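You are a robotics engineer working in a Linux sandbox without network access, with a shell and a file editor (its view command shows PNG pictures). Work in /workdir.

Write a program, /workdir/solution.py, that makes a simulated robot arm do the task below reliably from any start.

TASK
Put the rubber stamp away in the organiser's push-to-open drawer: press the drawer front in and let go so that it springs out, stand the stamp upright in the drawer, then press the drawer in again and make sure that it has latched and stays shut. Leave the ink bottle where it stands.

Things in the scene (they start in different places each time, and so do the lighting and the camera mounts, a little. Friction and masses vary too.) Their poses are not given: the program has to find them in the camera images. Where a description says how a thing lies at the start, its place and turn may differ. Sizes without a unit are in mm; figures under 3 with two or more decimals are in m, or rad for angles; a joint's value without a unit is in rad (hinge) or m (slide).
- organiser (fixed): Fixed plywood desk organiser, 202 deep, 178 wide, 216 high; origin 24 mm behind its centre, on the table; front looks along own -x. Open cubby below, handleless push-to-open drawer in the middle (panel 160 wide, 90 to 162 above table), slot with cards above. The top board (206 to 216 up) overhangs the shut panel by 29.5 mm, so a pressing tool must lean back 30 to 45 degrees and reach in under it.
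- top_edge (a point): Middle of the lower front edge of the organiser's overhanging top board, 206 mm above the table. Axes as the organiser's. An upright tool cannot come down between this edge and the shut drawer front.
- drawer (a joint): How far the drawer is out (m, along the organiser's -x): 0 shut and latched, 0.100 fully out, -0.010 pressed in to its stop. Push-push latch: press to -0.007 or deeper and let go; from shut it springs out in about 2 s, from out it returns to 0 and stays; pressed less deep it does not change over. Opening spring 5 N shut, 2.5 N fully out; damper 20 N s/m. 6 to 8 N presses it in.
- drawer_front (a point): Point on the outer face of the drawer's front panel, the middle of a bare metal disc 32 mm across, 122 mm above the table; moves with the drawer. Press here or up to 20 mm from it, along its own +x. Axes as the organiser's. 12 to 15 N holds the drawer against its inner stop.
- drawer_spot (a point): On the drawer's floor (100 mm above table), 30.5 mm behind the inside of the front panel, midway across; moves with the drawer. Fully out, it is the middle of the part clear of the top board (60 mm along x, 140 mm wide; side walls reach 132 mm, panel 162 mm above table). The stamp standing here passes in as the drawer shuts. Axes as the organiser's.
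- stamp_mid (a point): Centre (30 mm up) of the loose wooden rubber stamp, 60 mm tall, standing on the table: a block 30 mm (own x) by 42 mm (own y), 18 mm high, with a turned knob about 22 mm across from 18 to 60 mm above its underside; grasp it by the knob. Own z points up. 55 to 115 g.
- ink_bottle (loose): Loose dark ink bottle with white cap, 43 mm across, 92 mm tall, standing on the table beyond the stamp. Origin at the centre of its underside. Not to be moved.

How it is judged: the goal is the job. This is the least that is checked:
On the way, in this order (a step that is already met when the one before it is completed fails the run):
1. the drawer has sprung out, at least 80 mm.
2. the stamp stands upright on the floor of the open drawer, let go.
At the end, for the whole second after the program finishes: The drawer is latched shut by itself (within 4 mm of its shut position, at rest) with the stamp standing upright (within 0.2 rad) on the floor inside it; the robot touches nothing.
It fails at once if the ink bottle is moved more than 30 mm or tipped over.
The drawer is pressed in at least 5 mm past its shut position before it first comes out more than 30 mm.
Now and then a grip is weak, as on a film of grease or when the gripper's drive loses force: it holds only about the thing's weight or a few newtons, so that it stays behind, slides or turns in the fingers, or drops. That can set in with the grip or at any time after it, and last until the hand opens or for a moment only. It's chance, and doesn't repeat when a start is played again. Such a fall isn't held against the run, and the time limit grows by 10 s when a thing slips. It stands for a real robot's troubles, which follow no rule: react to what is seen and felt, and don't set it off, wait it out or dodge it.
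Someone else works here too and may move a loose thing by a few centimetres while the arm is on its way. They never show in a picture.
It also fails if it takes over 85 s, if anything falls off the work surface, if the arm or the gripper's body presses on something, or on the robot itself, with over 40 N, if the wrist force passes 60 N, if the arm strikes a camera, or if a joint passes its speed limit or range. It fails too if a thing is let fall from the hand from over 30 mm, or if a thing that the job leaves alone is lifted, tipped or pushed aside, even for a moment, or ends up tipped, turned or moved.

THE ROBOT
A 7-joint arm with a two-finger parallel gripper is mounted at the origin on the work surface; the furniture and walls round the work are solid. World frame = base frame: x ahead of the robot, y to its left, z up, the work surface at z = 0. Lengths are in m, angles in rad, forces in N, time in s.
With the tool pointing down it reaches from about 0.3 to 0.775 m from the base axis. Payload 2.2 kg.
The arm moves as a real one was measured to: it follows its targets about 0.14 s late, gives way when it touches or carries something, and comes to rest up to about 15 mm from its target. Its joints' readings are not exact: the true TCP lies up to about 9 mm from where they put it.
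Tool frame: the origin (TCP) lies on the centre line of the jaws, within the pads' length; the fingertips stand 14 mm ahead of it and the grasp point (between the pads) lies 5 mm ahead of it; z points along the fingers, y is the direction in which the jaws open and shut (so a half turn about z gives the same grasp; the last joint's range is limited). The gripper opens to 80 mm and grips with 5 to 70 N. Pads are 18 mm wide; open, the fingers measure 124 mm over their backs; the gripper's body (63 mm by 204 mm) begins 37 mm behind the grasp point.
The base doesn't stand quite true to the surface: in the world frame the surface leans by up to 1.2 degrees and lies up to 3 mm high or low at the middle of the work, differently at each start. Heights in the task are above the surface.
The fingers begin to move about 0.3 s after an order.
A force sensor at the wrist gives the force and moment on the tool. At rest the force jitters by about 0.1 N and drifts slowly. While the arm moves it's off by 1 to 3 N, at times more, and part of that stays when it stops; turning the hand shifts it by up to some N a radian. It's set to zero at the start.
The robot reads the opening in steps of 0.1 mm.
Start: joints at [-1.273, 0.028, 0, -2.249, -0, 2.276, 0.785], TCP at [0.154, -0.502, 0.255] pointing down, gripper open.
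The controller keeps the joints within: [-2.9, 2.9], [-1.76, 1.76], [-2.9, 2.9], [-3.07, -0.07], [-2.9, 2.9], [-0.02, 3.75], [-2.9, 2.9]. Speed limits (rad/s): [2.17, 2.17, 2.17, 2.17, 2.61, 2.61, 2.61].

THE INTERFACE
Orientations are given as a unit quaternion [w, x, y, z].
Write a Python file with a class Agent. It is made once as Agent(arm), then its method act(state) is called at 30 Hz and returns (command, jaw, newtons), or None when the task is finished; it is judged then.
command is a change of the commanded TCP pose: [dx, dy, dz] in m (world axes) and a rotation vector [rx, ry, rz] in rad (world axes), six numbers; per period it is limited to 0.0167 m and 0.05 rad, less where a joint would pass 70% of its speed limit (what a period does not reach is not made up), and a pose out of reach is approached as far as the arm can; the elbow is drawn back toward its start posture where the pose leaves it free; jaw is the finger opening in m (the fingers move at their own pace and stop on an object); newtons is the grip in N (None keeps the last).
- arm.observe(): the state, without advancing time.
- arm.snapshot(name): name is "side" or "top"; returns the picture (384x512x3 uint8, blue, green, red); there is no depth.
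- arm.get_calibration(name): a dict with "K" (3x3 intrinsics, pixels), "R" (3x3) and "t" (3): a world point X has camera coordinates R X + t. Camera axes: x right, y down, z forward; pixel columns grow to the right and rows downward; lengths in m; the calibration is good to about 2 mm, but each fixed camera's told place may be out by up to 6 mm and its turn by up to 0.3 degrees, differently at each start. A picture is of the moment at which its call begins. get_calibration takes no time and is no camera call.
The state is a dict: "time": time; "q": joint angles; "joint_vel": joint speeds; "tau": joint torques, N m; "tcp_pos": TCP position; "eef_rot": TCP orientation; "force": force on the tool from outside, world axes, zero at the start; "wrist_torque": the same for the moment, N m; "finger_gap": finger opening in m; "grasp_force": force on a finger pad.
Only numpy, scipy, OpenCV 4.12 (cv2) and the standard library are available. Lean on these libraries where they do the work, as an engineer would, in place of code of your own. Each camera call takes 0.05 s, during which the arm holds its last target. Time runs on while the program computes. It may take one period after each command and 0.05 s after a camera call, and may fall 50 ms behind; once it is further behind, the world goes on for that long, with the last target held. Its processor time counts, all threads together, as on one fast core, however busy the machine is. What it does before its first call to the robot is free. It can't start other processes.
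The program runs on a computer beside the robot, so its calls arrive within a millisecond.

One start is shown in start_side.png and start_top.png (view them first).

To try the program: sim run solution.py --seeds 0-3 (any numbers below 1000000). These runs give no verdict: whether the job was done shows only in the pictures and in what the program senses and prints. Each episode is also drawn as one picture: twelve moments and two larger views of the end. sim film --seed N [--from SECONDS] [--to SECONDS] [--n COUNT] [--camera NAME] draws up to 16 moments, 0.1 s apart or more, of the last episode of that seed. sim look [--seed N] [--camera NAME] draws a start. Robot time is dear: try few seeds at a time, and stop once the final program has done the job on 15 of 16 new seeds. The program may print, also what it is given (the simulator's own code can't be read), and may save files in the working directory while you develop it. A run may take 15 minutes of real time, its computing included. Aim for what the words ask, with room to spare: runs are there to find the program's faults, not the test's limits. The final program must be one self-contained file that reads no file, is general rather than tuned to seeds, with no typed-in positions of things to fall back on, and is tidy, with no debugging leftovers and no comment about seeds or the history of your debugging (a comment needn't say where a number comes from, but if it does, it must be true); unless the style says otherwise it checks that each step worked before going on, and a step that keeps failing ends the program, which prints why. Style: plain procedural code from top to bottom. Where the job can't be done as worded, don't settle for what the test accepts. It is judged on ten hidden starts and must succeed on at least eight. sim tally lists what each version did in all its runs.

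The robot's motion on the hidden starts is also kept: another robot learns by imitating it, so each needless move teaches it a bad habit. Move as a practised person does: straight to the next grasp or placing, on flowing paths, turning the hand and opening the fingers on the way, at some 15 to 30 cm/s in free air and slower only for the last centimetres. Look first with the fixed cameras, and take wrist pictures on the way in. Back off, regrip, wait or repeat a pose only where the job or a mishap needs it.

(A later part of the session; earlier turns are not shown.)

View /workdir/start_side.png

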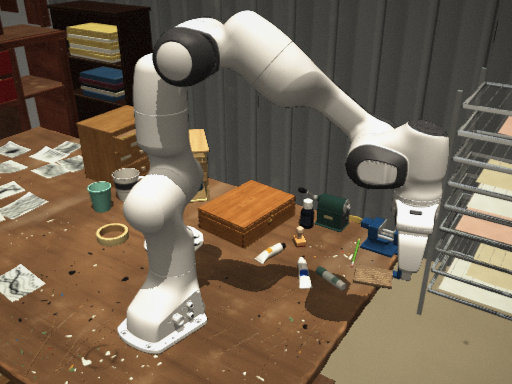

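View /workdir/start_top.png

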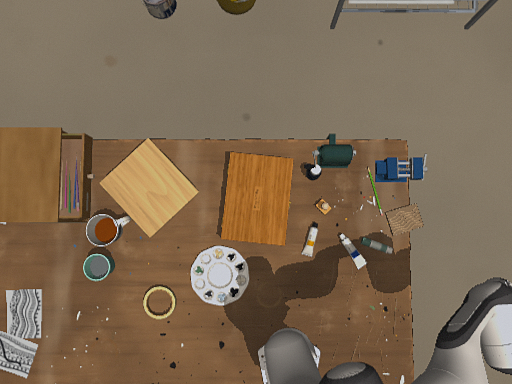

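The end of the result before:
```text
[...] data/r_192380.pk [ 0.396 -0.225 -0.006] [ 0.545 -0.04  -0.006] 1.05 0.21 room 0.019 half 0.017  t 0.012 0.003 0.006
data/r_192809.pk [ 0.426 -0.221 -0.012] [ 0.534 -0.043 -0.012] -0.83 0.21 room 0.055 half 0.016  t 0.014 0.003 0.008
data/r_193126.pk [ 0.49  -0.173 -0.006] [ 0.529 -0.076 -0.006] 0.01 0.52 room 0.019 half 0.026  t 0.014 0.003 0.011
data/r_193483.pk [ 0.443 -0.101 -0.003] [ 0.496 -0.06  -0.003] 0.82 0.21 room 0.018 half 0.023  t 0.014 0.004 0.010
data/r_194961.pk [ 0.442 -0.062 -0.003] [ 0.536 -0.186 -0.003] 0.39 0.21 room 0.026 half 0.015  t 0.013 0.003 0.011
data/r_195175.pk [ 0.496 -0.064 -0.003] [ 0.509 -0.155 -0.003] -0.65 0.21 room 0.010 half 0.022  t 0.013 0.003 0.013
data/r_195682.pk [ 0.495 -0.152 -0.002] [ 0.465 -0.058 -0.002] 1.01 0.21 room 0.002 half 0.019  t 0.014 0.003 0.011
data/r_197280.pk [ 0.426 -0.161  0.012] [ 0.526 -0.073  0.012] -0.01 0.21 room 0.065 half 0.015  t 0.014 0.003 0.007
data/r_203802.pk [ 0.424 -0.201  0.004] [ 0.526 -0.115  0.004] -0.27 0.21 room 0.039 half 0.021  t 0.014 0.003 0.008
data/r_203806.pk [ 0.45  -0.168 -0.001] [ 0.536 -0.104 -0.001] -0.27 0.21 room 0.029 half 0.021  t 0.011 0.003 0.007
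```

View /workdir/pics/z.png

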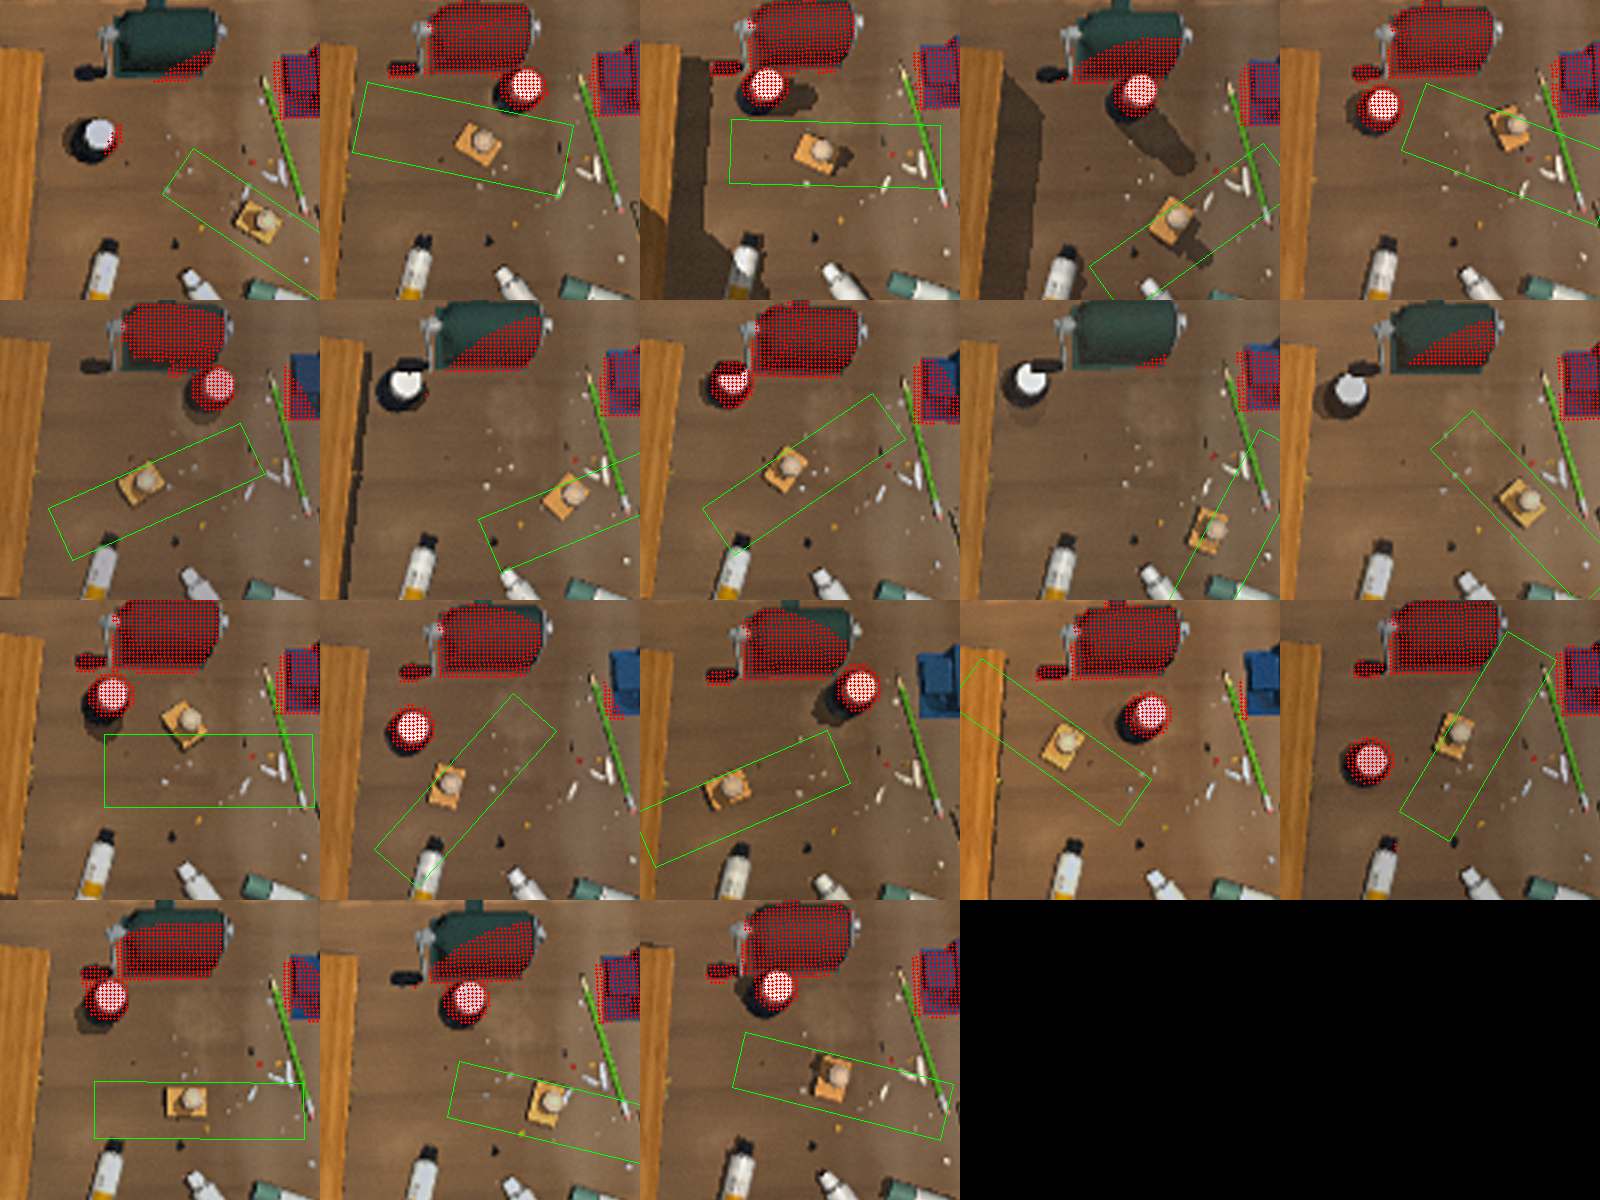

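```bash
cd /workdir && wc -l solution.py && sed -n 1,430p solution.py
```

```bash
cd /workdir && sed -n 431,900p solution.py; cat wrap.py a.py; sim tally
```

```text
931 solution.py
"""Put the rubber stamp away in the organiser's push-to-open drawer.

The job is `put_stamp_away` at the bottom. Whatever moves the arm is a generator that yields one
command per control period. A pose is [x, y, z of the TCP, yaw, lean, tilt]: the hand faces along
`yaw`, leans back from there by `lean` and is tilted sideways by `tilt`. Metres, radians, newtons.
"""
from itertools import product
from types import SimpleNamespace

import cv2
import numpy as np
from scipy.interpolate import BSpline
from scipy.ndimage import map_coordinates
from scipy.optimize import least_squares
from scipy.spatial.transform import Rotation

cv2.setNumThreads(1)

UP = np.array([0.0, 0.0, 1.0])

# Organiser. Depths count inwards from the top board's front edge.
BOARD_DEPTH, BOARD_WIDTH, BOARD_TOP = 0.202, 0.178, 0.216
PANEL_SHUT, PANEL_STOP, PANEL_OUT, PANEL_TOP = 0.0295, 0.0395, -0.0705, 0.162
SPOT_DEPTH, DRAWER_FLOOR, DRAWER_WIDTH = -0.030, 0.100, 0.140
PRESS_HEIGHT, FULLY_OUT = 0.115, 0.09

# Stamp, from the middle of its underside: the block's corners, the knob as balls (height, radius),
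# and the ways it can rest: standing, or lying on a long or a short side of the block.
BLOCK = np.array(list(product((-0.015, 0.015), (-0.021, 0.021), (0.0, 0.018))))
KNOB = np.array([(0.022, 0.006), (0.027, 0.006), (0.032, 0.0065), (0.039, 0.0085), (0.046, 0.011), (0.049, 0.0112)])
STANDING, *LYING = Rotation.from_euler("YZ", [(0, 0), (95, 0), (103, 90)], degrees=True).as_matrix()
GRASP_HEIGHT, LYING_RISE = 0.052, 0.003
GOOD_MATCH = 0.6
BOTTLE_RADIUS, BOTTLE_HEIGHT = 0.0215, 0.092

# Arm: modified Denavit-Hartenberg rows (a, d, alpha), friction and compliance, and the rim of the
# dark wrist cap in link 6's frame.
LINKS = [(0, 0.333, 0), (0, 0, -np.pi / 2), (0, 0.316, np.pi / 2), (0.0825, 0, np.pi / 2),
         (-0.0825, 0.384, -np.pi / 2), (0, 0, np.pi / 2), (0.088, 0, np.pi / 2)]
TCP_REACH = 0.2056
JOINT_SPEED = np.array([2.17] * 4 + [2.61] * 3)
JOINT_FRICTION = np.array([0.6, 2.0, 0.7, 1.25, 0.7, 0.1, 0.35])
JOINT_STIFFNESS = np.diag([40.0, 30, 50, 25, 35, 25, 10])
TOOL_STIFFNESS = np.diag([375.0, 375, 375, 7.5, 7.5, 7.5])
CAP_CENTRE = np.array([0.0886, 0.0729, 0.0])
CAP_AXES = np.array([[0.0344, -0.0069, 0.0], [0.0, 0.0, 0.0334]])
GRASP_POINT = np.array([0.0, 0.0, 0.005])
TIP_CORNER = np.array([0.009, 0.0, 0.014])

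PERIOD, LAG = 1 / 30, 0.175
FAST, SLOW = 0.27, 0.04
SPEEDING_UP, BRAKING, CORNERING = 0.6, 0.35, 0.7
PRESS_LEAN, RIGHTING_LEAN = np.radians([45, 85])
GRASP_LEANS = np.radians([12, 21, 30])
TOUCH_FORCE, PRESS_FORCE, JAM_FORCE, CRASH_FORCE = 4.0, 14.0, 22.0, 35.0
GRIP_FORCE = 30.0
OPEN_GAP, HELD_GAP = 0.046, (0.012, 0.028)
TRIES = 4


class Failure(Exception):
    """A step cannot be done; the message says why."""


def heading(yaw):
    return np.array([np.cos(yaw), np.sin(yaw), 0.0])


def azimuth(point):
    return np.arctan2(point[1], point[0])


def turned(yaw):
    c, s = np.cos(yaw), np.sin(yaw)
    return np.array([[c, -s, 0], [s, c, 0], [0, 0, 1]])


def link_frames(q):
    frames, frame = [], np.eye(4)
    for (a, d, alpha), angle in zip(LINKS, q):
        c, s, ca, sa = np.cos(angle), np.sin(angle), np.cos(alpha), np.sin(alpha)
        frame = frame @ [[c, -s, 0, a], [s * ca, c * ca, -sa, -sa * d], [s * sa, c * sa, ca, ca * d], [0, 0, 0, 1]]
        frames.append(frame)
    return np.array(frames)


# ---------------------------------------------------------------- seeing

def look(robot, name):
    """A picture with its geometry. `warm` is red against blue, which shadows hardly change, counted from
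    the table's: the stamp's block is about +0.13, its knob -0.14, the robot and white or dark things -0.3."""
    q = robot.arm.observe()["q"]
    image = robot.arm.snapshot(name)
    cal = robot.arm.get_calibration(name)
    blue, red = image[..., 0] + np.float32(4), image[..., 2] + np.float32(4)
    warm = (red - blue) / (red + blue)
    view = SimpleNamespace(name=name, q=q, grey=cv2.cvtColor(image, cv2.COLOR_BGR2GRAY).astype(np.float32),
                           green=image[..., 1], K=cal["K"], R=cal["R"], t=cal["t"], eye=-cal["R"].T @ cal["t"])
    if name not in robot.table_warmth:
        table = sample(warm, project(view, within_reach(0.02)))
        robot.table_warmth[name] = np.median(table[table > 0.22])
    view.warm = warm - robot.table_warmth[name]
    return view


def project(view, points):
    p = (points @ view.R.T + view.t) @ view.K.T
    return p[..., :2] / p[..., 2:]


def at_height(view, pixels, z):
    pixels = np.asarray(pixels, float)
    rays = np.concatenate([pixels, np.ones_like(pixels[..., :1])], -1) @ np.linalg.inv(view.K).T @ view.R
    return view.eye + rays * (z - view.eye[2]) / rays[..., 2:]


def sample(channel, pixels):
    return map_coordinates(channel, [pixels[..., 1], pixels[..., 0]], order=1, mode="nearest")


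def grid_around(centre, radius, step):
    offsets = np.mgrid[-radius:radius:step, -radius:radius:step, 0:1].reshape(3, -1).T
    return centre + offsets[np.linalg.norm(offsets, axis=1) < radius]


def within_reach(step):
    places = grid_around(np.zeros(3), 0.78, step)
    return places[(places[:, 0] > 0.2) & (np.linalg.norm(places, axis=1) > 0.3)]


def despeckled(mask):
    return cv2.morphologyEx(mask.astype(np.uint8), cv2.MORPH_OPEN, np.ones((3, 3), np.uint8))


def find_organiser(top):
    """The light wooden rectangle of the top board's size; its front is the short side nearer the robot."""
    green = cv2.GaussianBlur(top.green, (3, 3), 0)
    boards = []
    for level in range(90, 210, 6):
        mask = despeckled((green > level) & (top.warm > -0.18))
        for contour in cv2.findContours(mask, cv2.RETR_EXTERNAL, cv2.CHAIN_APPROX_SIMPLE)[0]:
            if cv2.contourArea(contour) > 2000:
                outline = at_height(top, contour[:, 0], BOARD_TOP)[:, :2].astype(np.float32)
                centre, size, angle = cv2.minAreaRect(outline)
                misfit = (abs(max(size) - BOARD_DEPTH) + abs(min(size) - BOARD_WIDTH)
                          + 0.2 * (1 - cv2.contourArea(outline) / np.prod(size)))
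                boards.append((misfit, centre, np.radians(angle + 90 * (size[1] > size[0]))))
    misfit, centre, yaw = min(boards, default=(np.inf, None, None))
    if misfit > 0.04:
        raise Failure("the organiser is not to be seen")
    yaw = azimuth(heading(yaw) * np.sign(heading(yaw)[:2] @ centre))
    return SimpleNamespace(edge=np.r_[centre, 0] - heading(yaw) * BOARD_DEPTH / 2, yaw=yaw, inward=heading(yaw),
                           left=heading(yaw + np.pi / 2), eye_error=np.zeros(3))


def draw_stamp(view, pixels, base, rot):
    """How much of each pixel the stamp's block and its knob would cover."""
    corners = project(view, base + BLOCK @ rot.T)
    hull = corners[cv2.convexHull(corners.astype(np.float32), returnPoints=False)[:, 0]]
    normals = (np.roll(hull, -1, 0) - hull)[:, ::-1] * (1, -1)
    normals /= np.linalg.norm(normals, axis=1)[:, None]
    off_block = (normals @ pixels.T - (normals * hull).sum(1)[:, None]).max(0)
    centres = project(view, base + KNOB[:, :1] * rot[:, 2])
    radii = KNOB[:, 1:] * view.K[0, 0] / (view.R[2] @ base + view.t[2])
    off_knob = (np.hypot(pixels[:, 0] - centres[:, :1], pixels[:, 1] - centres[:, 1:]) - radii).min(0)
    block, knob = np.clip(0.5 - np.array([off_block, off_knob]) / 1.4, 0, 1)
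    if (view.eye - base) @ rot[:, 2] > 0:
        return block * (1 - knob), knob
    return block, knob * (1 - block)


def square(half):
    return np.mgrid[-half:half + 1, -half:half + 1][::-1].reshape(2, -1).T.astype(float)


def stamp_likeness(view, places, slack):
    """For each place, how much the picture looks like a stamp standing there, give or take `slack` pixels."""
    middle = places.mean(0)
    pixels = project(view, places + 0.025 * UP).clip(0, (511, 383))
    low, high = np.floor(pixels.min(0)).astype(int), np.ceil(pixels.max(0)).astype(int)
    warm = np.pad(view.warm.clip(-0.2, 0.4), 12, "edge")[low[1]:high[1] + 25, low[0]:high[0] + 25]
    matches = []
    for yaw in np.arange(4) * np.pi / 4:
        block, knob = draw_stamp(view, square(12) + project(view, middle + 0.025 * UP), middle, turned(yaw))
        template = (block - 0.7 * knob).reshape(25, 25).astype(np.float32)
        matches.append(cv2.matchTemplate(warm, template, cv2.TM_CCOEFF_NORMED))
    return sample(cv2.dilate(np.max(matches, 0), np.ones((2 * slack + 1,) * 2, np.uint8)), pixels - low)


def fit_stamp(views, middle, skew, starts):
    """Fit the stamp's outline around the point `middle`, from each (rest, yaw) in `starts`. `skew` is how
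    far the side picture is out sideways. A single view leaves that and the height as they are."""
    def drawn(p, rest):
        rot = turned(p[3]) @ rest
        return [draw_stamp(view, px, p[:3] - 0.025 * rot[:, 2] + sideways(view, p[4]), rot)
                for view, px in zip(views, pixels)]

    def residuals(x, p, rest):
        p[free] = x
        rows = []
        for (block, knob), picture, ground, seen in zip(drawn(p, rest), pictures, grounds, visible):
            own = (picture - ground * (1 - block - knob)) * seen
            shades = [part @ own / (part @ (part * seen) + 1e-6) for part in (block, knob)]
            rows.append(own - seen * (block * np.clip(shades[0], 0.07, 0.2) + knob * np.clip(shades[1], -0.2, -0.09)))
        return np.concatenate(rows)

    def fit(p, rest):
        result = least_squares(residuals, p[free], x_scale=np.array([0.003, 0.003, 0.003, 0.2, 0.003])[free],
                               loss="soft_l1", f_scale=0.04, ftol=1e-3, max_nfev=10, args=(p, rest))
        p[free] = result.x
        return result, p, rest

    def filled_in(picture, holes):
        levels = (picture * 200 + 128).clip(0, 255).astype(np.uint8).reshape(holes.shape)
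        return (cv2.inpaint(levels, holes, 3, cv2.INPAINT_TELEA).ravel() - 128.0) / 200

    def grown(mask, size):
        return cv2.dilate(mask.reshape(35, 35).astype(np.uint8), np.ones((size, size), np.uint8))

    free = [0, 1, 2, 3, 4] if len(views) > 1 else [0, 1, 3]
    pixels = [square(17) + np.round(project(view, middle + sideways(view, skew))) for view in views]
    pictures = [sample(view.warm, px) for view, px in zip(views, pixels)]
    hidden = [grown(picture < -0.23, 3) for picture in pictures]
    visible = [mask.ravel() == 0 for mask in hidden]
    grounds = [filled_in(picture, mask | grown(np.abs(square(17)).max(1) < 13, 1))
               for picture, mask in zip(pictures, hidden)]
    _, p, rest = min((fit(np.r_[middle, yaw, skew], rest) for rest, yaw in starts), key=lambda f: f[0].cost)

    # Once more against the close surroundings, so that neighbouring things do not pull at the outline.
    zones = [grown(block + knob > 0.2, 5) for block, knob in drawn(p, rest)]
    grounds = [filled_in(picture, mask | zone) for picture, mask, zone in zip(pictures, hidden, zones)]
    result, p, rest = fit(p, rest)
    unexplained = [(row ** 2).sum() / ((seen * (picture - ground) ** 2).sum() + 1e-9) for row, picture, ground, seen
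                   in zip(np.split(result.fun, len(views)), pictures, grounds, visible)]
    in_sight = [(block + knob) @ seen / ((block + knob).sum() + 1e-9)
                for (block, knob), seen in zip(drawn(p, rest), visible)]
    rot = turned(p[3]) @ rest
    return SimpleNamespace(base=p[:3] - 0.025 * rot[:, 2], rot=rot, yaw=p[3], skew=p[4], standing=rest is STANDING,
                           match=1 - np.mean(unexplained) if min(in_sight) > 0.35 else 0.0)


def sideways(view, skew):
    return view.R[0] * (skew if view.name == "side" else 0.0)


def find_stamp(views, places, skew):
    """The stamp standing at one of `places`, or None."""
    scores = sum(stamp_likeness(view, places + sideways(view, skew), 5 if i else 0) for i, view in enumerate(views))
    for _ in range(3):
        place = places[scores.argmax()]
        stamp = fit_stamp(views, place + 0.025 * UP, skew, [(STANDING, yaw) for yaw in np.radians([0, 60, 120])])
        if stamp.match > GOOD_MATCH:
            return stamp
        scores[np.linalg.norm(places - place, axis=1) < 0.03] = -np.inf
    return None


def track_stamp(views, stamp, radius):
    """The standing stamp where it was or up to `radius` from there, or None."""
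    again = fit_stamp(views, stamp.base + 0.025 * UP, stamp.skew, [(STANDING, stamp.yaw)])
    if again.match > GOOD_MATCH and np.linalg.norm(again.base - stamp.base) < 0.004:
        return stamp
    return find_stamp(views, grid_around(stamp.base, radius, 0.002), stamp.skew)


def find_fallen_stamp(views, first_views, organiser, last):
    """The stamp, standing or lying, wherever the pictures have changed or where it was `last`; or None."""
    changes = [cv2.blur((np.abs(view.warm - first.warm) * (view.warm > -0.23)), (3, 3))
               for view, first in zip(views, first_views)]
    top, side = views
    changed = despeckled(changes[0] > 0.06)
    changed = cv2.morphologyEx(changed, cv2.MORPH_CLOSE, np.ones((5, 5), np.uint8))
    _, _, stats, spots = cv2.connectedComponentsWithStats(changed)
    spots = [spot for spot, area in zip(spots, stats[:, cv2.CC_STAT_AREA]) if 40 < area < 450]
    heights = np.arange(0.005, 0.12, 0.003)
    side_change = cv2.GaussianBlur(changes[1], (0, 0), 4)
    starts = [(STANDING, yaw) for yaw in np.radians([0, 60, 120])] + list(product(LYING, np.arange(6) * np.pi / 3))

    fits = [fit_stamp(views, last.base + 0.025 * last.rot[:, 2], last.skew, starts)]
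    for spot in spots:
        ray = np.array([at_height(top, spot, z) for z in heights])
        if 0.25 < np.linalg.norm(ray[0]) < 0.8 and not over_drawer(organiser, ray[-1]):
            middle = ray[sample(side_change, project(side, ray + sideways(side, last.skew))).argmax()]
            fits.append(fit_stamp(views, middle, last.skew, starts))
    inside = grid_around(organiser.edge + SPOT_DEPTH * organiser.inward + DRAWER_FLOOR * UP, 0.075, 0.003)
    inside = inside[over_drawer(organiser, inside)]
    fits.append(fit_stamp([top], inside[stamp_likeness(top, inside, 0).argmax()] + 0.025 * UP, last.skew, starts))
    stamp = max(fits, key=lambda fit: fit.match)
    return stamp if stamp.match > GOOD_MATCH else None


def over_drawer(organiser, places):
    depth, left = (places - organiser.edge) @ organiser.inward, (places - organiser.edge) @ organiser.left
    return (PANEL_OUT < depth) & (depth < PANEL_SHUT) & (np.abs(left) < DRAWER_WIDTH / 2)


def find_cap(view):
    """The wrist cap's place by the joint readings, and the pixel where it is in fact seen (None if hidden)."""
    frame = link_frames(view.q)[5]
    angles = np.linspace(0, 2 * np.pi, 48, endpoint=False)
    rim = (CAP_CENTRE + np.c_[np.cos(angles), np.sin(angles)] @ CAP_AXES) @ frame[:3, :3].T + frame[:3, 3]
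    outline = project(view, rim)
    normals = (np.roll(outline, -1, 0) - np.roll(outline, 1, 0))[:, ::-1] * (1, -1)
    normals *= np.sign(((outline - outline.mean(0)) * normals).sum()) / np.linalg.norm(normals, axis=1)[:, None]

    def rise(pixels):
        return sample(view.grey, pixels + 0.7 * normals) - sample(view.grey, pixels - 0.7 * normals)

    shifts = square(9)
    shift = shifts[np.tanh(rise(outline + shifts[:, None]) / 50).sum(1).argmax()]
    steps = np.arange(-2.5, 2.6, 0.25)
    rises = rise(outline + shift + steps[:, None, None] * normals)
    sharp = rises.max(0) > 25
    if sharp.sum() < (28 if view.name == "top" else 13):
        return None
    weights = (rises - rises.max(0) / 2).clip(0)[:, sharp]
    edges = steps @ weights / weights.sum(0)
    shift = shift + least_squares(lambda s: normals[sharp] @ s - edges, (0, 0), loss="soft_l1", f_scale=0.5).x
    return rim.mean(0), project(view, rim.mean(0)) + shift


def update_eye_error(robot, top, side=None):
    """How far the cameras see the hand from where the joints put it: sideways by `top`, in height by `side`."""
    error = robot.eye_error
    seen_top, seen_side = find_cap(top), find_cap(side) if side else None

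    def residuals(e):
        rows = [(e - error) / 0.02]
        if seen_top:
            rows.append(project(top, seen_top[0] + e) - seen_top[1])
        if seen_side:
            rows.append((project(side, seen_side[0] + e) - seen_side[1])[1:])
        return np.concatenate(rows)

    robot.eye_error = least_squares(residuals, error, x_scale=0.003).x


def perched(stamp):
    """Whether the stamp is on top of something, which keeps the hand above the clutter on the table."""
    return stamp.base[2] > 0.05


def find_bottle(views, stamp):
    """Where a white cap stands on a dark body near the stamp, or None."""
    top, side = views
    places = grid_around(stamp.base, 0.25, 0.002)
    white = cv2.blur(np.where(top.warm < -0.18, top.grey, 0), (9, 9))
    side_grey = cv2.blur(side.grey, (5, 5))
    beside = places + sideways(side, stamp.skew)
    cap = sample(white, project(top, places + BOTTLE_HEIGHT * UP))
    cap_side, *body = (sample(side_grey, project(side, beside + z * UP)) for z in (0.085, 0.02, 0.045))
    scores = np.where((np.max(body, 0) < 70) & (cap_side > 80), cap, 0)
    return places[scores.argmax()] if scores.max() > 100 else None


def find_obstacles(views, stamp, bottle, organiser):
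    """Places near the stamp that are taken up: by tall things, and by low wooden ones."""
    def marked(view, mask, height):
        return sample(despeckled(mask), project(view, places + height * UP)) > 0

    top, side = views
    places = grid_around(stamp.base * (1, 1, 0), 0.18, 0.004)
    depth, left = (places - organiser.edge) @ organiser.inward, (places - organiser.edge) @ organiser.left
    tall = (depth > PANEL_OUT) & (np.abs(left) < BOARD_WIDTH / 2)
    if perched(stamp):
        return SimpleNamespace(tall=places[tall], low=places[:0], bumped=[])
    dark = ((top.warm < -0.18) & (top.grey < 75)).astype(np.uint8)
    if bottle is not None:  # Its slanting outline from above would overstate it; its footprint is used instead.
        ring = np.array([(BOTTLE_RADIUS + 0.006) * heading(a) for a in np.arange(12) * np.pi / 6])
        outline = project(top, bottle + np.vstack([ring, 0.7 * ring + BOTTLE_HEIGHT * UP]))
        cv2.fillConvexPoly(dark, cv2.convexHull(np.round(outline).astype(np.int32)), 0)
        tall |= np.linalg.norm((places - bottle)[:, :2], axis=1) < BOTTLE_RADIUS + 0.002
    for height in (0.08, 0.11):
        tall |= marked(top, dark, height) & marked(side, side.warm < -0.18, height)
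    low = marked(top, top.warm > 0.13, 0.07) & (np.linalg.norm((places - stamp.base)[:, :2], axis=1) > 0.035)
    return SimpleNamespace(tall=places[tall], low=places[low], bumped=[])


def drawer_travel(top, first_top, organiser):
    """How far the drawer is out, by how far its light wood shows over the darker table; 0 if it does not."""
    depths = np.arange(-0.004, -0.100, -0.002)
    across = np.linspace(-0.065, 0.065, 27)[:, None] * organiser.left
    pixels = project(top, organiser.edge + PANEL_TOP * UP + depths[:, None, None] * organiser.inward + across)
    lighter = sample(top.grey, pixels) > 1.25 * sample(first_top.grey, pixels)
    wood = lighter & (sample(top.warm, pixels) > -0.15)
    shows = depths[wood.mean(1) > 0.25]
    return PANEL_SHUT - shows.min() if len(shows) > 2 else 0.0


# ---------------------------------------------------------------- moving

def tool_rot(pose):
    return Rotation.from_euler("ZYX", [pose[3], -pose[4], np.pi + pose[5]])


def pose_with(point, place, yaw, lean, tilt=0.0):
    """The pose that puts a point of the tool at `place`."""
    pose = np.r_[place, yaw, lean, tilt]
    pose[:3] -= tool_rot(pose).apply(point)
    return pose


def shifted(pose, by):
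    return pose + np.r_[by, 0, 0, 0]


def twist(start, end):
    return np.r_[end[:3] - start[:3], (tool_rot(end) * tool_rot(start).inv()).as_rotvec()]


def jacobian_ahead(state):
    """The tool's Jacobian where the joints' targets are, a little ahead of the joints themselves."""
    frames = link_frames(state["q"] + 0.15 * state["joint_vel"])
    axes, origins = frames[:, :3, 2], frames[:, :3, 3]
    return np.vstack([np.cross(axes, origins[6] + TCP_REACH * axes[6] - origins).T, axes.T])


def joint_steps(jacobian, motion):
    return jacobian.T @ np.linalg.solve(jacobian @ jacobian.T + 1e-4 * np.eye(6), motion)


def effort(jacobian, motion):
    """A motion's share of what one period can safely take: the controller drops any excess."""
    return max(np.abs(joint_steps(jacobian, motion) / JOINT_SPEED).max() / PERIOD / 0.55,
               np.linalg.norm(motion[:3]) / 0.014, np.linalg.norm(motion[3:]) / 0.042)


def tick(robot, pose):
    """One period towards `pose`. The target leads by what friction will hold back, and a slow trim
    removes the remaining error, except while the hand is meant to be touching something."""
```

```text
    state = robot.state
    jacobian = jacobian_ahead(state)
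    steps = joint_steps(jacobian, twist(robot.pose, pose))
    robot.drag += (np.sign(steps) - robot.drag) * np.minimum(np.abs(steps) / 0.004, 0.3)
    stiffness = JOINT_STIFFNESS + jacobian.T @ TOOL_STIFFNESS @ jacobian
    lead = jacobian @ np.linalg.solve(stiffness, JOINT_FRICTION * robot.drag)

    robot.trail = robot.trail[-11:] + [np.r_[state["time"], pose]]
    times, *columns = np.transpose(robot.trail)
    due = np.array([np.interp(state["time"] - LAG, times, column) for column in columns])
    actual = Rotation.from_quat(state["eef_rot"], scalar_first=True)
    error = np.r_[due[:3] - state["tcp_pos"], (tool_rot(due) * actual.inv()).as_rotvec()]
    error *= not robot.touching
    limit = np.repeat([0.05, 0.25], 3)
    robot.trim = np.clip(robot.trim + 2.0 * PERIOD * error, -limit, limit)

    aim = lead + robot.trim + 0.4 * error
    move = pose[:3] + aim[:3] - robot.sent_pos
    turn = (Rotation.from_rotvec(aim[3:]) * tool_rot(pose) * robot.sent_rot.inv()).as_rotvec()
    command = np.r_[move, turn]
    command /= max(1, effort(jacobian, command) / 1.15)
    robot.sent_pos = robot.sent_pos + command[:3]
    robot.sent_rot = Rotation.from_rotvec(command[3:]) * robot.sent_rot
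    robot.pose = pose
    robot.state = yield command, robot.jaw, GRIP_FORCE
    robot.forces = robot.forces[-20:] + [robot.state["force"]]
    if np.linalg.norm(robot.state["force"]) > CRASH_FORCE:
        raise Failure("the hand has run into something")


def route(robot, poses, speed=FAST, end_speed=0.0, creep=0.0):
    """Poses along a curve that rounds the corners at `poses` and ends at the last. It carries on from
    the present motion, and covers the last `creep` metres at `end_speed`."""
    metric = np.array([1, 1, 1, 0.2, 0.2, 0.2])
    pace = np.linalg.norm(robot.velocity * metric)
    points = np.vstack([robot.pose] + ([robot.pose + 0.15 * robot.velocity] if pace > 0.1 else []) + list(poses))
    degree = min(3, len(points) - 1)
    knots = np.r_[np.zeros(degree), np.linspace(0, 1, len(points) - degree + 1), np.ones(degree)]
    curve = BSpline(knots, points, degree)(np.linspace(0, 1, 200))
    lengths = np.r_[0, np.cumsum(np.linalg.norm(np.diff(curve, axis=0) * metric, axis=1) + 1e-9)]
    bend = np.linalg.norm(np.gradient(np.gradient(curve[:, :3], lengths, axis=0), lengths, axis=0), axis=1)
    limits = np.sqrt(CORNERING / (bend + 1e-6)).clip(SLOW, speed)
    limits[lengths >= lengths[-1] - creep] = end_speed
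    room = 2 * BRAKING * lengths
    limits = np.minimum.accumulate((limits ** 2 + room)[::-1])[::-1] - room

    def along(length):
        return np.array([np.interp(length, lengths, column) for column in curve.T])

    done, last = 0.0, robot.state["time"] - PERIOD
    while done < lengths[-1]:
        elapsed, last = min(robot.state["time"] - last, 2 * PERIOD), robot.state["time"]
        limit = np.sqrt(max(np.interp(done, lengths, limits), 0)) + 0.002
        pace = np.clip(limit, pace - 1.5 * SPEEDING_UP * PERIOD, pace + SPEEDING_UP * PERIOD)
        step = pace * elapsed
        step /= max(1, effort(jacobian_ahead(robot.state), twist(along(done), along(done + step))))
        pace = min(pace, step / PERIOD)
        ahead = min(done + step, lengths[-1])
        robot.velocity = (along(ahead) - along(done)) / (ahead - done) * pace
        done = ahead
        yield along(done)
    if not end_speed:
        robot.velocity = np.zeros(6)


def follow(robot, path, until=lambda: False):
    """Go along `path`; True if `until` came first, in which case the path can be taken up again."""
    for pose in path:
        yield from tick(robot, pose)
        if until():
            return True
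    return False


def wait(robot, seconds, until=lambda: False):
    robot.velocity = np.zeros(6)
    end = robot.state["time"] + seconds
    while robot.state["time"] < end and not until():
        yield from tick(robot, robot.pose)


def distance_to(robot, pose):
    return np.linalg.norm(robot.pose[:3] - pose[:3])


def tool_point(robot, point):
    return robot.state["tcp_pos"] + Rotation.from_quat(robot.state["eef_rot"], scalar_first=True).apply(point)


def force_gauge(robot, direction):
    """A function giving the force against a motion along `direction`, zeroed on the last free moments."""
    zero = np.median(robot.forces, axis=0)
    return lambda: (zero - robot.state["force"]) @ direction


def released(robot):
    return robot.state["finger_gap"] > OPEN_GAP - 0.012


def holding(robot):
    return HELD_GAP[0] < robot.state["finger_gap"] < HELD_GAP[1]


# ---------------------------------------------------------------- the drawer

def place_in(organiser, depth, height):
    return organiser.edge - organiser.eye_error + depth * organiser.inward + height * UP


def press_pose(organiser, depth, height=PRESS_HEIGHT, lean=PRESS_LEAN):
    """The shut fingertips at `depth`. A hand that leans straight towards the base has its wrist
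    stretched and near a singularity; a little sideways tilt keeps it away from there."""
    off_radial = organiser.yaw - azimuth(organiser.edge)
    tilt = np.sign(off_radial) * np.clip(0.7 * (np.radians(19) - abs(off_radial)), 0, np.radians(8))
    return pose_with(TIP_CORNER, place_in(organiser, depth, height), organiser.yaw, lean, tilt * lean / PRESS_LEAN)


def reach_shut_panel(robot, organiser):
    """Swing round to the organiser and in under its top board, checking the hand's place on the way."""
    def way_in():
        return [press_pose(organiser, -0.05, PRESS_HEIGHT + 0.01), press_pose(organiser, -0.025),
                press_pose(organiser, PANEL_SHUT - 0.015)]

    robot.jaw = 0.0
    bearing = 0.55 * azimuth(robot.pose) + 0.45 * azimuth(organiser.edge)
    swing = np.r_[np.linalg.norm(organiser.edge) * heading(bearing) + 0.25 * UP, bearing + 0.3, 0.35, 0]
    near = shifted(press_pose(organiser, -0.08, 0.19, 0.7), -0.06 * organiser.left)
    path = route(robot, [swing, near] + way_in(), FAST, SLOW)
    yield from follow(robot, path, lambda: distance_to(robot, way_in()[0]) < 0.20)
    update_eye_error(robot, look(robot, "top"))
    yield from follow(robot, path, lambda: distance_to(robot, way_in()[0]) < 0.13)
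    organiser.eye_error = robot.eye_error
    yield from follow(robot, route(robot, way_in(), FAST, SLOW))


def press_to_stop(robot, organiser, push):
    """Press on until the drawer gives no further; gives how far short of its expected stop that is."""
    def stopped():
        speed = jacobian_ahead(robot.state)[:3] @ robot.state["joint_vel"] @ organiser.inward
        return push() > (PRESS_FORCE if speed < SLOW / 2 else JAM_FORCE)

    robot.touching = True
    yield from follow(robot, route(robot, [press_pose(organiser, PANEL_STOP + 0.045)], SLOW, SLOW), stopped)
    yield from wait(robot, 0.1)
    return (place_in(organiser, PANEL_STOP, 0) - tool_point(robot, TIP_CORNER)) @ organiser.inward


def leave_panel(organiser):
    """The poses that draw the fingertips straight back and then up, out of the drawer's way."""
    return [press_pose(organiser, PANEL_SHUT - 0.010), press_pose(organiser, -0.020, 0.135),
            press_pose(organiser, -0.06, 0.22, 0.55)]


def way_to_open_panel(organiser):
    return [press_pose(organiser, PANEL_OUT - 0.035, 0.20, 0.35),
            press_pose(organiser, PANEL_OUT - 0.035, PRESS_HEIGHT, 0.52),
            press_pose(organiser, PANEL_OUT - 0.018, PRESS_HEIGHT, 0.55)]


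def shut_drawer(robot, organiser, first_top):
    """From in front of the open drawer: push it home, ease off feeling whether it follows, then look."""
    push = force_gauge(robot, organiser.inward)
    for _ in range(TRIES):
        robot.touching = True
        path = route(robot, [press_pose(organiser, PANEL_SHUT)], 0.09, SLOW)
        yield from follow(robot, path, lambda: push() > JAM_FORCE)
        short = yield from press_to_stop(robot, organiser, push)
        back = press_pose(organiser, PANEL_SHUT - max(short, 0) - 0.025)
        yield from follow(robot, route(robot, [back], 0.08, 0.08))
        robot.touching = False
        if robot.state["grasp_force"] > 0.5:
            print("The drawer has not latched; pressing again.")
            continue
        yield from follow(robot, route(robot, [press_pose(organiser, -0.025, 0.125), press_pose(organiser, -0.06, 0.18, 0.7)], 0.2))
        yield from wait(robot, 0.3)
        if drawer_travel(look(robot, "top"), first_top, organiser) == 0:
            return
        print("The drawer has come out again.")
        yield from follow(robot, route(robot, way_to_open_panel(organiser), 0.2, SLOW))
    yield from follow(robot, route(robot, leave_panel(organiser)[1:], 0.2))
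    raise Failure("the drawer does not stay shut")


# ---------------------------------------------------------------- the stamp

def half_depth(stamp, yaw):
    """Half the block's extent along `yaw`: along the drawer, once a hand of that yaw has brought it there."""
    return (BLOCK @ turned(stamp.yaw).T @ heading(yaw)).max()


def clearance(points, centre, yaw, back, front, half_width):
    """The distance from `points` to a rectangle round `centre` on the table, negative if one is inside."""
    local = (points - centre) @ turned(yaw)
    along, across = np.maximum(back - local[:, 0], local[:, 0] - front), np.abs(local[:, 1]) - half_width
    inside = np.minimum(np.maximum(along, across), 0)
    return (np.hypot(np.maximum(along, 0), np.maximum(across, 0)) + inside).min(initial=1.0)


def plan_hold(stamp, obstacles, preferred_yaw, reluctance):
    """The hand's yaw and lean for taking the standing stamp: clear of the neighbours, leaning back no more
    than that needs, and with the block short along the drawer. `room` is the clearance left."""
    reach = 0.135
    tall, low = (points[np.linalg.norm((points - stamp.base)[:, :2], axis=1) < reach]
                 for points in (obstacles.tall, obstacles.low))
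    both = np.vstack([tall, low])
    holds = []
    for lean, turn in product(GRASP_LEANS, np.radians(np.arange(-80, 101, 5))):
        yaw, c, s = azimuth(stamp.base) + turn, np.cos(lean), np.sin(lean)
        body = -0.026 / c - 0.073 * s / c, 0.022 * c - 0.037 * s, 0.104
        room = min(clearance(tall if lean == GRASP_LEANS[0] else both, stamp.base, yaw, *body),
                   clearance(both, stamp.base, yaw, -0.012, 0.012, OPEN_GAP / 2 + 0.012),
                   clearance(both, stamp.base, yaw, -0.011 - 0.037 * s, 0.011 - 0.015 * s, OPEN_GAP / 2 + 0.024))
        tried = any(lean == old.lean and abs(yaw - old.yaw) < 0.25 for old in obstacles.bumped)
        cost = (3 * max(0.018 - room, 0) + 6 * max(0.006 - room, 0) + 0.06 * lean + 0.1 * tried
                + half_depth(stamp, yaw) + reluctance * (yaw - preferred_yaw) ** 2)
        holds.append(SimpleNamespace(yaw=yaw, lean=lean, room=room, cost=cost))
    return min(holds, key=lambda hold: hold.cost)


def plan_lying_hold(stamp, obstacles):
    """The hand faces the way the knob points, as nearly as the neighbours and the last joint's range allow;
    the closing pads turn the stamp by the rest."""
    knob = stamp.base + GRASP_HEIGHT * stamp.rot[:, 2]
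    holds = []
    for yaw in azimuth(stamp.base) + np.radians(np.arange(-135, 186, 5)):
        misfit = abs(azimuth(heading(yaw - stamp.yaw)))
        room = clearance(np.vstack([obstacles.tall, obstacles.low]), knob, yaw, -0.018, 0.040, 0.104)
        if misfit < np.radians(35) and room > 0.006:
            lean = RIGHTING_LEAN - np.arccos(stamp.rot[2, 2])
            holds.append(SimpleNamespace(yaw=yaw, lean=lean, room=room, cost=misfit))
    if not holds:
        raise Failure("the stamp has fallen over where the hand cannot get at it without hitting something")
    return min(holds, key=lambda hold: hold.cost)


def grasp_pose(robot, stamp, hold):
    knob = stamp.base + GRASP_HEIGHT * stamp.rot[:, 2] - robot.eye_error
    return pose_with(GRASP_POINT, knob + (0 if stamp.standing else LYING_RISE * UP), hold.yaw, hold.lean)


def reach_over_stamp(robot, stamp, hold, via=()):
    """Bring the open hand over the stamp, measuring its place on the way in; gives the two pictures."""
    grasp = grasp_pose(robot, stamp, hold)
    path = route(robot, [*via, shifted(grasp, 0.15 * UP), shifted(grasp, 0.04 * UP)], FAST, 0.15)
    if robot.touching:
        start = robot.pose
        yield from follow(robot, path, lambda: distance_to(robot, start) > 0.035)
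        robot.touching = False
        yield from follow(robot, path, lambda: robot.pose[2] > PANEL_TOP)
    robot.jaw = OPEN_GAP
    yield from follow(robot, path, lambda: distance_to(robot, grasp) < 0.17)
    top = look(robot, "top")
    yield from follow(robot, path, lambda: distance_to(robot, grasp) < 0.13)
    side = look(robot, "side")
    update_eye_error(robot, top, side)
    return top, side


def way_down(robot, grasp, hold):
    """The hand is over the knob and has finished turning before it gets down among the neighbours."""
    poses = [shifted(grasp, height * UP) for height in (0.08, 0.06, 0.03, 0)]
    return route(robot, poses, 0.15, SLOW, 0.014 if hold.room > 0.010 else 0.05)


def grip(robot, path, grasp):
    """Finish `path` to `grasp` and close the fingers. Gives "held", "missed" or "bumped"."""
    def bumped():
        return resistance() > 2 * TOUCH_FORCE

    resistance = force_gauge(robot, -UP)
    yield from follow(robot, path, lambda: bumped() or distance_to(robot, grasp) < 0.006)
    if not bumped():
        robot.jaw = 0.0
        yield from follow(robot, path, bumped)
    yield from wait(robot, 0.15, bumped)
    if bumped() and robot.state["tcp_pos"][2] > grasp[2] + 0.006:
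        print("The hand has met something on the way down.")
        return "bumped"
    robot.jaw = 0.0
    yield from wait(robot, 1.2, lambda: robot.state["grasp_force"] > 0.8 * GRIP_FORCE)
    if holding(robot) and robot.state["grasp_force"] > 0.5 * GRIP_FORCE:
        return "held"
    print("The fingers have no firm hold of the knob.")
    return "missed"


def pick_up(robot, stamp, hold, obstacles, side):
    """Come down on the standing stamp and grip it, following it if it is moved meanwhile.
    Gives the stamp as last seen, the hold, and how the grip went."""
    seen = track_stamp([side], stamp, 0.08) or stamp
    for _ in range(TRIES):
        if seen is not stamp:
            print("The stamp has been moved.")
            stamp, hold = seen, plan_hold(seen, obstacles, hold.yaw, 0.02)
        grasp = grasp_pose(robot, stamp, hold)
        path = way_down(robot, grasp, hold)
        yield from follow(robot, path, lambda: distance_to(robot, grasp) < 0.055)
        seen = track_stamp([look(robot, "side")], stamp, 0.06) or stamp
        if seen is stamp:
            break
    return stamp, hold, (yield from grip(robot, path, grasp))


def set_down(robot, poses):
    """Carry the stamp through `poses`, the last just above a surface, lower it until it is borne, and let go.
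    False if it is lost on the way."""
    if (yield from follow(robot, route(robot, poses, FAST, SLOW, 0.005), lambda: not holding(robot))):
        print("The stamp has slipped from the fingers.")
        return False
    support = force_gauge(robot, -UP)
    robot.touching = True
    path = route(robot, [shifted(poses[-1], -0.04 * UP)], SLOW, SLOW)
    yield from follow(robot, path, lambda: support() > TOUCH_FORCE or not holding(robot))
    robot.jaw = OPEN_GAP
    yield from wait(robot, 1.0, lambda: released(robot))
    robot.touching = False
    return True


def stand_in_drawer(robot, stamp, hold, obstacles, organiser):
    """Carry the held stamp over, set it on the drawer's floor and come round to the front of the panel.
    True if it is then seen standing there."""
    def over(height):
        place = place_in(organiser, past_knob, height + GRASP_HEIGHT) + spot
        return pose_with(GRASP_POINT, place, organiser.yaw, hold.lean)

    # Midway between the panel and the top board, and a little to the side on which the top camera sees in.
    spot = (SPOT_DEPTH + (half_depth(stamp, hold.yaw) - 0.015) / 2) * organiser.inward - 0.012 * organiser.left
    past_knob = (robot.state["tcp_pos"] - grasp_pose(robot, stamp, hold)[:3]) @ heading(hold.yaw)
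    aside = shifted(over(0.19), -0.10 * organiser.left - 0.02 * organiser.inward)
    # Carry it no higher than need be: over the low clutter, and over the bottle only if that is in the way.
    way = (aside - robot.pose)[:3] * (1, 1, 0)
    blocked = clearance(obstacles.tall, stamp.base, azimuth(way), 0.0, 0.15, 0.0) < 0.04
    lift = 0.05 if perched(stamp) else 0.13 if blocked else 0.11
    lifted = shifted(robot.pose, lift * UP)
    onward = lifted + (aside - lifted) * ((1, 1, 0, 1, 1, 1) if lifted[2] > aside[2] else (0.3, 0.3, 0, 0.3, 0.3, 0.3))
    poses = [shifted(robot.pose, 0.7 * lift * UP), lifted, onward, aside, over(0.19), over(0.165),
             over(DRAWER_FLOOR + 0.015)]
    if not (yield from set_down(robot, poses)):
        return False

    clear = over(DRAWER_FLOOR + 0.04)
    poses = [clear, shifted(clear, 0.015 * UP - 0.03 * organiser.inward)] + way_to_open_panel(organiser)
    path = route(robot, poses, 0.2, SLOW)
    yield from follow(robot, path, lambda: robot.pose[2] > clear[2])
    robot.jaw = 0.0
    yield from follow(robot, path)
    middle = organiser.edge + spot + (DRAWER_FLOOR + 0.025) * UP
    placed = fit_stamp([look(robot, "top")], middle, 0.0, [(STANDING, stamp.yaw - hold.yaw + organiser.yaw)])
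    print("placed", placed.match, (placed.base - organiser.edge - spot) @ turned(organiser.yaw))  #DBG
    if placed.match < GOOD_MATCH:
        print("The stamp is not seen standing in the drawer.")
    return placed.match >= GOOD_MATCH


def stand_up(robot, stamp, hold, organiser):
    """Take the lying stamp from above, stand it on the organiser's top, where the hand has room to lie level,
    and grip it there afresh. Gives the stamp, the hold, and how the grip went."""
    grasp = grasp_pose(robot, stamp, hold)
    outcome = yield from grip(robot, way_down(robot, grasp, hold), grasp)
    if outcome != "held":
        return stamp, hold, outcome

    corner = place_in(organiser, 0.045, BOARD_TOP) - (BOARD_WIDTH / 2 - 0.045) * organiser.left
    yaw = azimuth(corner) + np.radians(70)
    knob_in_hand = GRASP_POINT + (0.0, 0.0, LYING_RISE)
    level = pose_with(knob_in_hand, corner + GRASP_HEIGHT * UP, yaw, RIGHTING_LEAN)
    midway = np.r_[(grasp[:2] + level[:2]) / 2, level[2] + 0.06, yaw, 0.5, 0]
    raised = np.r_[grasp[:2], level[2] + 0.03, grasp[3:]]
    poses = [shifted(grasp, 0.08 * UP), raised, midway] + [shifted(level, z * UP) for z in (0.06, 0.04, 0.015)]
    if not (yield from set_down(robot, poses)):
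        return stamp, hold, "missed"

    block_yaw = yaw + (np.pi / 2 if abs(stamp.rot[2, 1]) > 0.5 else 0)
    stamp = SimpleNamespace(base=tool_point(robot, knob_in_hand) + robot.eye_error - GRASP_HEIGHT * UP,
                            rot=turned(block_yaw), yaw=block_yaw, skew=stamp.skew, standing=True)
    hold = SimpleNamespace(yaw=yaw, lean=GRASP_LEANS[0], room=1.0)
    grasp = grasp_pose(robot, stamp, hold)
    yield from follow(robot, route(robot, [grasp], 0.2))
    return stamp, hold, (yield from grip(robot, [], grasp))


def find_again(robot, stamp, organiser, first_views):
    """After a miss or a slip: open the hand, lift it and find the stamp, stepping aside to see if need be.
    Gives the stamp, and the two pictures if the arm has stepped aside."""
    robot.jaw = OPEN_GAP
    if robot.state["grasp_force"] > 0.5:
        yield from wait(robot, 0.8, lambda: released(robot))
    near = stamp.standing and np.linalg.norm(robot.pose[:2] - stamp.base[:2]) < 0.05
    raised = robot.pose.copy()
    raised[2] = max(raised[2] + 0.02, stamp.base[2] + 0.13 if near else 0.25)
    if near:
        yield from follow(robot, route(robot, [raised], 0.2))
        yield from wait(robot, 0.2)
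        seen = track_stamp([look(robot, "side")], stamp, 0.02)
        if seen:
            return seen, None
    bearing = min(azimuth(robot.pose), 0.2) - 0.65
    aside = np.r_[0.5 * heading(bearing) + 0.28 * UP, bearing, 0, 0]
    yield from follow(robot, route(robot, [shifted(raised, 0.02 * UP), aside]))
    yield from wait(robot, LAG)
    views = look(robot, "top"), look(robot, "side")
    seen = find_fallen_stamp(views, first_views, organiser, stamp)
    if not seen:
        raise Failure("the stamp has fallen where it cannot be seen")
    return seen, views


# ---------------------------------------------------------------- the job

def put_stamp_away(robot):
    first_views = look(robot, "top"), look(robot, "side")
    organiser = find_organiser(first_views[0])
    stamp = find_stamp(first_views, within_reach(0.003), 0.0)
    if not stamp:
        raise Failure("the stamp is not to be seen")
    bottle = find_bottle(first_views, stamp)
    robot.info = dict(edge=organiser.edge.copy(), yaw=organiser.yaw)  #DBG

    # Press the drawer so that it springs out, and see that it has while reaching for the stamp.
    for _ in range(TRIES):
        yield from reach_shut_panel(robot, organiser)
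        short = yield from press_to_stop(robot, organiser, force_gauge(robot, organiser.inward))
        if abs(short) < 0.007:  # Touch and sight are about equally good: meet halfway.
            organiser.eye_error = organiser.eye_error + short / 2 * organiser.inward
        views = look(robot, "top"), look(robot, "side")
        stamp = track_stamp(views, stamp, 0.10) or stamp
        obstacles = find_obstacles(views, stamp, bottle, organiser)
        hold = plan_hold(stamp, obstacles, organiser.yaw / 2, 0.004)
        top, side = yield from reach_over_stamp(robot, stamp, hold, leave_panel(organiser))
        travel = drawer_travel(top, first_views[0], organiser)
        if travel < FULLY_OUT:
            yield from follow(robot, route(robot, [shifted(grasp_pose(robot, stamp, hold), 0.10 * UP)]))
            yield from wait(robot, 1.0)
            travel = drawer_travel(look(robot, "top"), first_views[0], organiser)
        print("short", short, "travel", travel, bottle, robot.eye_error)  #DBG
        if travel >= FULLY_OUT:
            break
        if travel > 0:
            raise Failure("the drawer sticks part of the way out")
        print("The drawer has not come out.")
    else:
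        raise Failure("the drawer does not spring out")

    # Stand the stamp in the drawer, fetching it again if it slips.
    for _ in range(TRIES):
        if stamp.standing:
            stamp, hold, outcome = yield from pick_up(robot, stamp, hold, obstacles, side)
        else:
            stamp, hold, outcome = yield from stand_up(robot, stamp, hold, organiser)
        print(outcome, stamp.base, "yaw %.2f lean %.2f room %.3f half %.3f" % (hold.yaw, hold.lean, hold.room, half_depth(stamp, hold.yaw)), robot.state["finger_gap"], (robot.state["tcp_pos"] - grasp_pose(robot, stamp, hold)[:3]) @ turned(hold.yaw))  #DBG
        if outcome == "held" and (yield from stand_in_drawer(robot, stamp, hold, obstacles, organiser)):
            break
        if outcome == "bumped":
            obstacles.bumped.append(hold)
        stamp, views = yield from find_again(robot, stamp, organiser, first_views)
        print(stamp.base, stamp.yaw, stamp.rot[2], stamp.match)  #DBG
        if over_drawer(organiser, stamp.base) and stamp.base[2] > DRAWER_FLOOR - 0.02:
            if not stamp.standing:
                raise Failure("the stamp has fallen over in the drawer, where the hand has no room to take it")
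            robot.jaw = 0.0
            high = shifted(way_to_open_panel(organiser)[0], 0.05 * UP)
            yield from follow(robot, route(robot, [high] + way_to_open_panel(organiser), FAST, SLOW))
            break
        if views:
            obstacles = find_obstacles(views, stamp, bottle, organiser)
            hold = (plan_hold(stamp, obstacles, organiser.yaw / 2, 0.004) if stamp.standing
                    else plan_lying_hold(stamp, obstacles))
            above = shifted(grasp_pose(robot, stamp, hold), 0.18 * UP)
            _, side = yield from reach_over_stamp(robot, stamp, hold, [above])

import pickle, time as _time
np.set_printoptions(precision=4, suppress=True, linewidth=200)
class _Arm:
    def __init__(s,arm,out): s.a=arm; s.out=out
    def observe(s): s.st=s.a.observe(); return s.st
    def get_calibration(s,n): return s.a.get_calibration(n)
    def snapshot(s,n):
        im=s.a.snapshot(n); s.out(('snap',n,s.st,im,s.a.get_calibration(n))); return im
_Agent=Agent
class Agent(_Agent):
    def __init__(s,arm):
        s.f=open('/workdir/data/r_%d.pk'%(-arm.get_calibration('side')['t'][0]*1e6),'wb')
        print('log',s.f.name)
        _Agent.__init__(s,_Arm(arm,s.out))
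    def out(s,x): pickle.dump(x,s.f); s.f.flush()
    def act(s,state):
        c=_Agent.act(s,state); r=s.robot
        g=s.job; names=[]
        while g is not None and hasattr(g,'gi_code'): names.append(g.gi_code.co_name); g=g.gi_yieldfrom
        s.out(('log',dict(state,ref=r.pose,sent=r.sent_pos,sent_rot=r.sent_rot.as_quat(),trim=r.trim,tag=getattr(r,'tag','/'.join(names[1:-1])),jaw=r.jaw,cmd=c,info=getattr(r,'info',None))))
        return c
from rd import *
from solution import *
import glob,time
np.set_printoptions(precision=3,suppress=True)
T=[]
for f in sorted(glob.glob('data/r_*.pk')):
    log,sn=read(f)
    if len(sn)<7: continue
    v,_=views(sn);o=find_organiser(v[0]);s=find_stamp(v[:2],within_reach(.003),0.)
    t=time.time();b=find_bottle(v[:2],s);t1=time.time()-t
    s=track_stamp(v[3:5],s,.1) or s;t=time.time();ob=find_obstacles(v[3:5],s,b,o);t2=time.time()-t;s=track_stamp([v[6]],s,.08) or s
    t=time.time();h=plan_hold(s,ob,o.yaw/2,.004);print(f,s.base,b,'%.2f %.2f room %.3f half %.3f  t %.3f %.3f %.3f'%(h.yaw,h.lean,h.room,half_depth(s,h.yaw),t1,t2,time.time()-t))
    top=v[3];im=cv2.resize(top.image,None,fx=3,fy=3,interpolation=cv2.INTER_CUBIC)
    for p in project(top,ob.tall+.08*UP): cv2.circle(im,tuple((p*3+1).astype(int)),1,(0,0,255),-1)
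    c,sn_=np.cos(h.lean),np.sin(h.lean);bk,fr=-0.026/c-0.073*sn_/c,0.022*c-0.037*sn_
    bx=np.array([[bk,-.104,.085],[fr,-.104,.085],[fr,.104,.085],[bk,.104,.085]])@turned(h.yaw).T+s.base
    cv2.polylines(im,[(project(top,bx)*3+1).astype(np.int32)],True,(0,255,0))
    c=(project(top,np.array([.48,-.14,0]))*3).astype(int);T.append(im[c[1]-150:c[1]+150,c[0]-160:c[0]+160])
while len(T)%5:T.append(T[0]*0)
cv2.imwrite('pics/z.png',np.vstack([np.hstack(T[i:i+5]) for i in range(0,len(T),5)]))
versions 1-3: 12 runs
version 4, dev.py: 6 runs, on seeds 2-7; peak wrist force 22 N, highest fall 0 mm, largest shift of a thing to be left alone 0 mm
version 5, dev.py: 6 runs, on seeds 8-13; peak wrist force 16 N, highest fall 0 mm, largest shift of a thing to be left alone 0 mm
version 6, dev.py: 1 runs, on seeds 14; peak wrist force 15 N, highest fall 6 mm, largest shift of a thing to be left alone 0 mm
version 7, dev.py: 1 runs, on seeds 15; peak wrist force 15 N, highest fall 66 mm, largest shift of a thing to be left alone 0 mm
version 8, dev.py: 3 runs, on seeds 14-16; peak wrist force 15 N, highest fall 830 mm, largest shift of a thing to be left alone 0 mm
version 9, dev.py: 1 runs, on seeds 14; peak wrist force 31 N, highest fall 15 mm, largest shift of a thing to be left alone 0 mm
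version 10, dev.py: 1 runs, on seeds 16; peak wrist force 17 N, highest fall 0 mm, largest shift of a thing to be left alone 0 mm
version 11, dev.py: 1 runs, on seeds 17; peak wrist force 18 N, highest fall 2 mm, largest shift of a thing to be left alone 0 mm
version 12, dev.py: 1 runs, on seeds 17; peak wrist force 17 N, highest fall 1 mm, largest shift of a thing to be left alone 0 mm
version 13, dev.py: 1 runs, on seeds 17; peak wrist force 18 N, highest fall 16 mm, largest shift of a thing to be left alone 0 mm
version 14, dev.py: 1 runs, on seeds 18; peak wrist force 35 N, highest fall 0 mm, largest shift of a thing to be left alone 0 mm
version 15, dev.py: 1 runs, on seeds 17; peak wrist force 5 N, highest fall 0 mm, largest shift of a thing to be left alone 0 mm
The program as it stands hasn't run.
```

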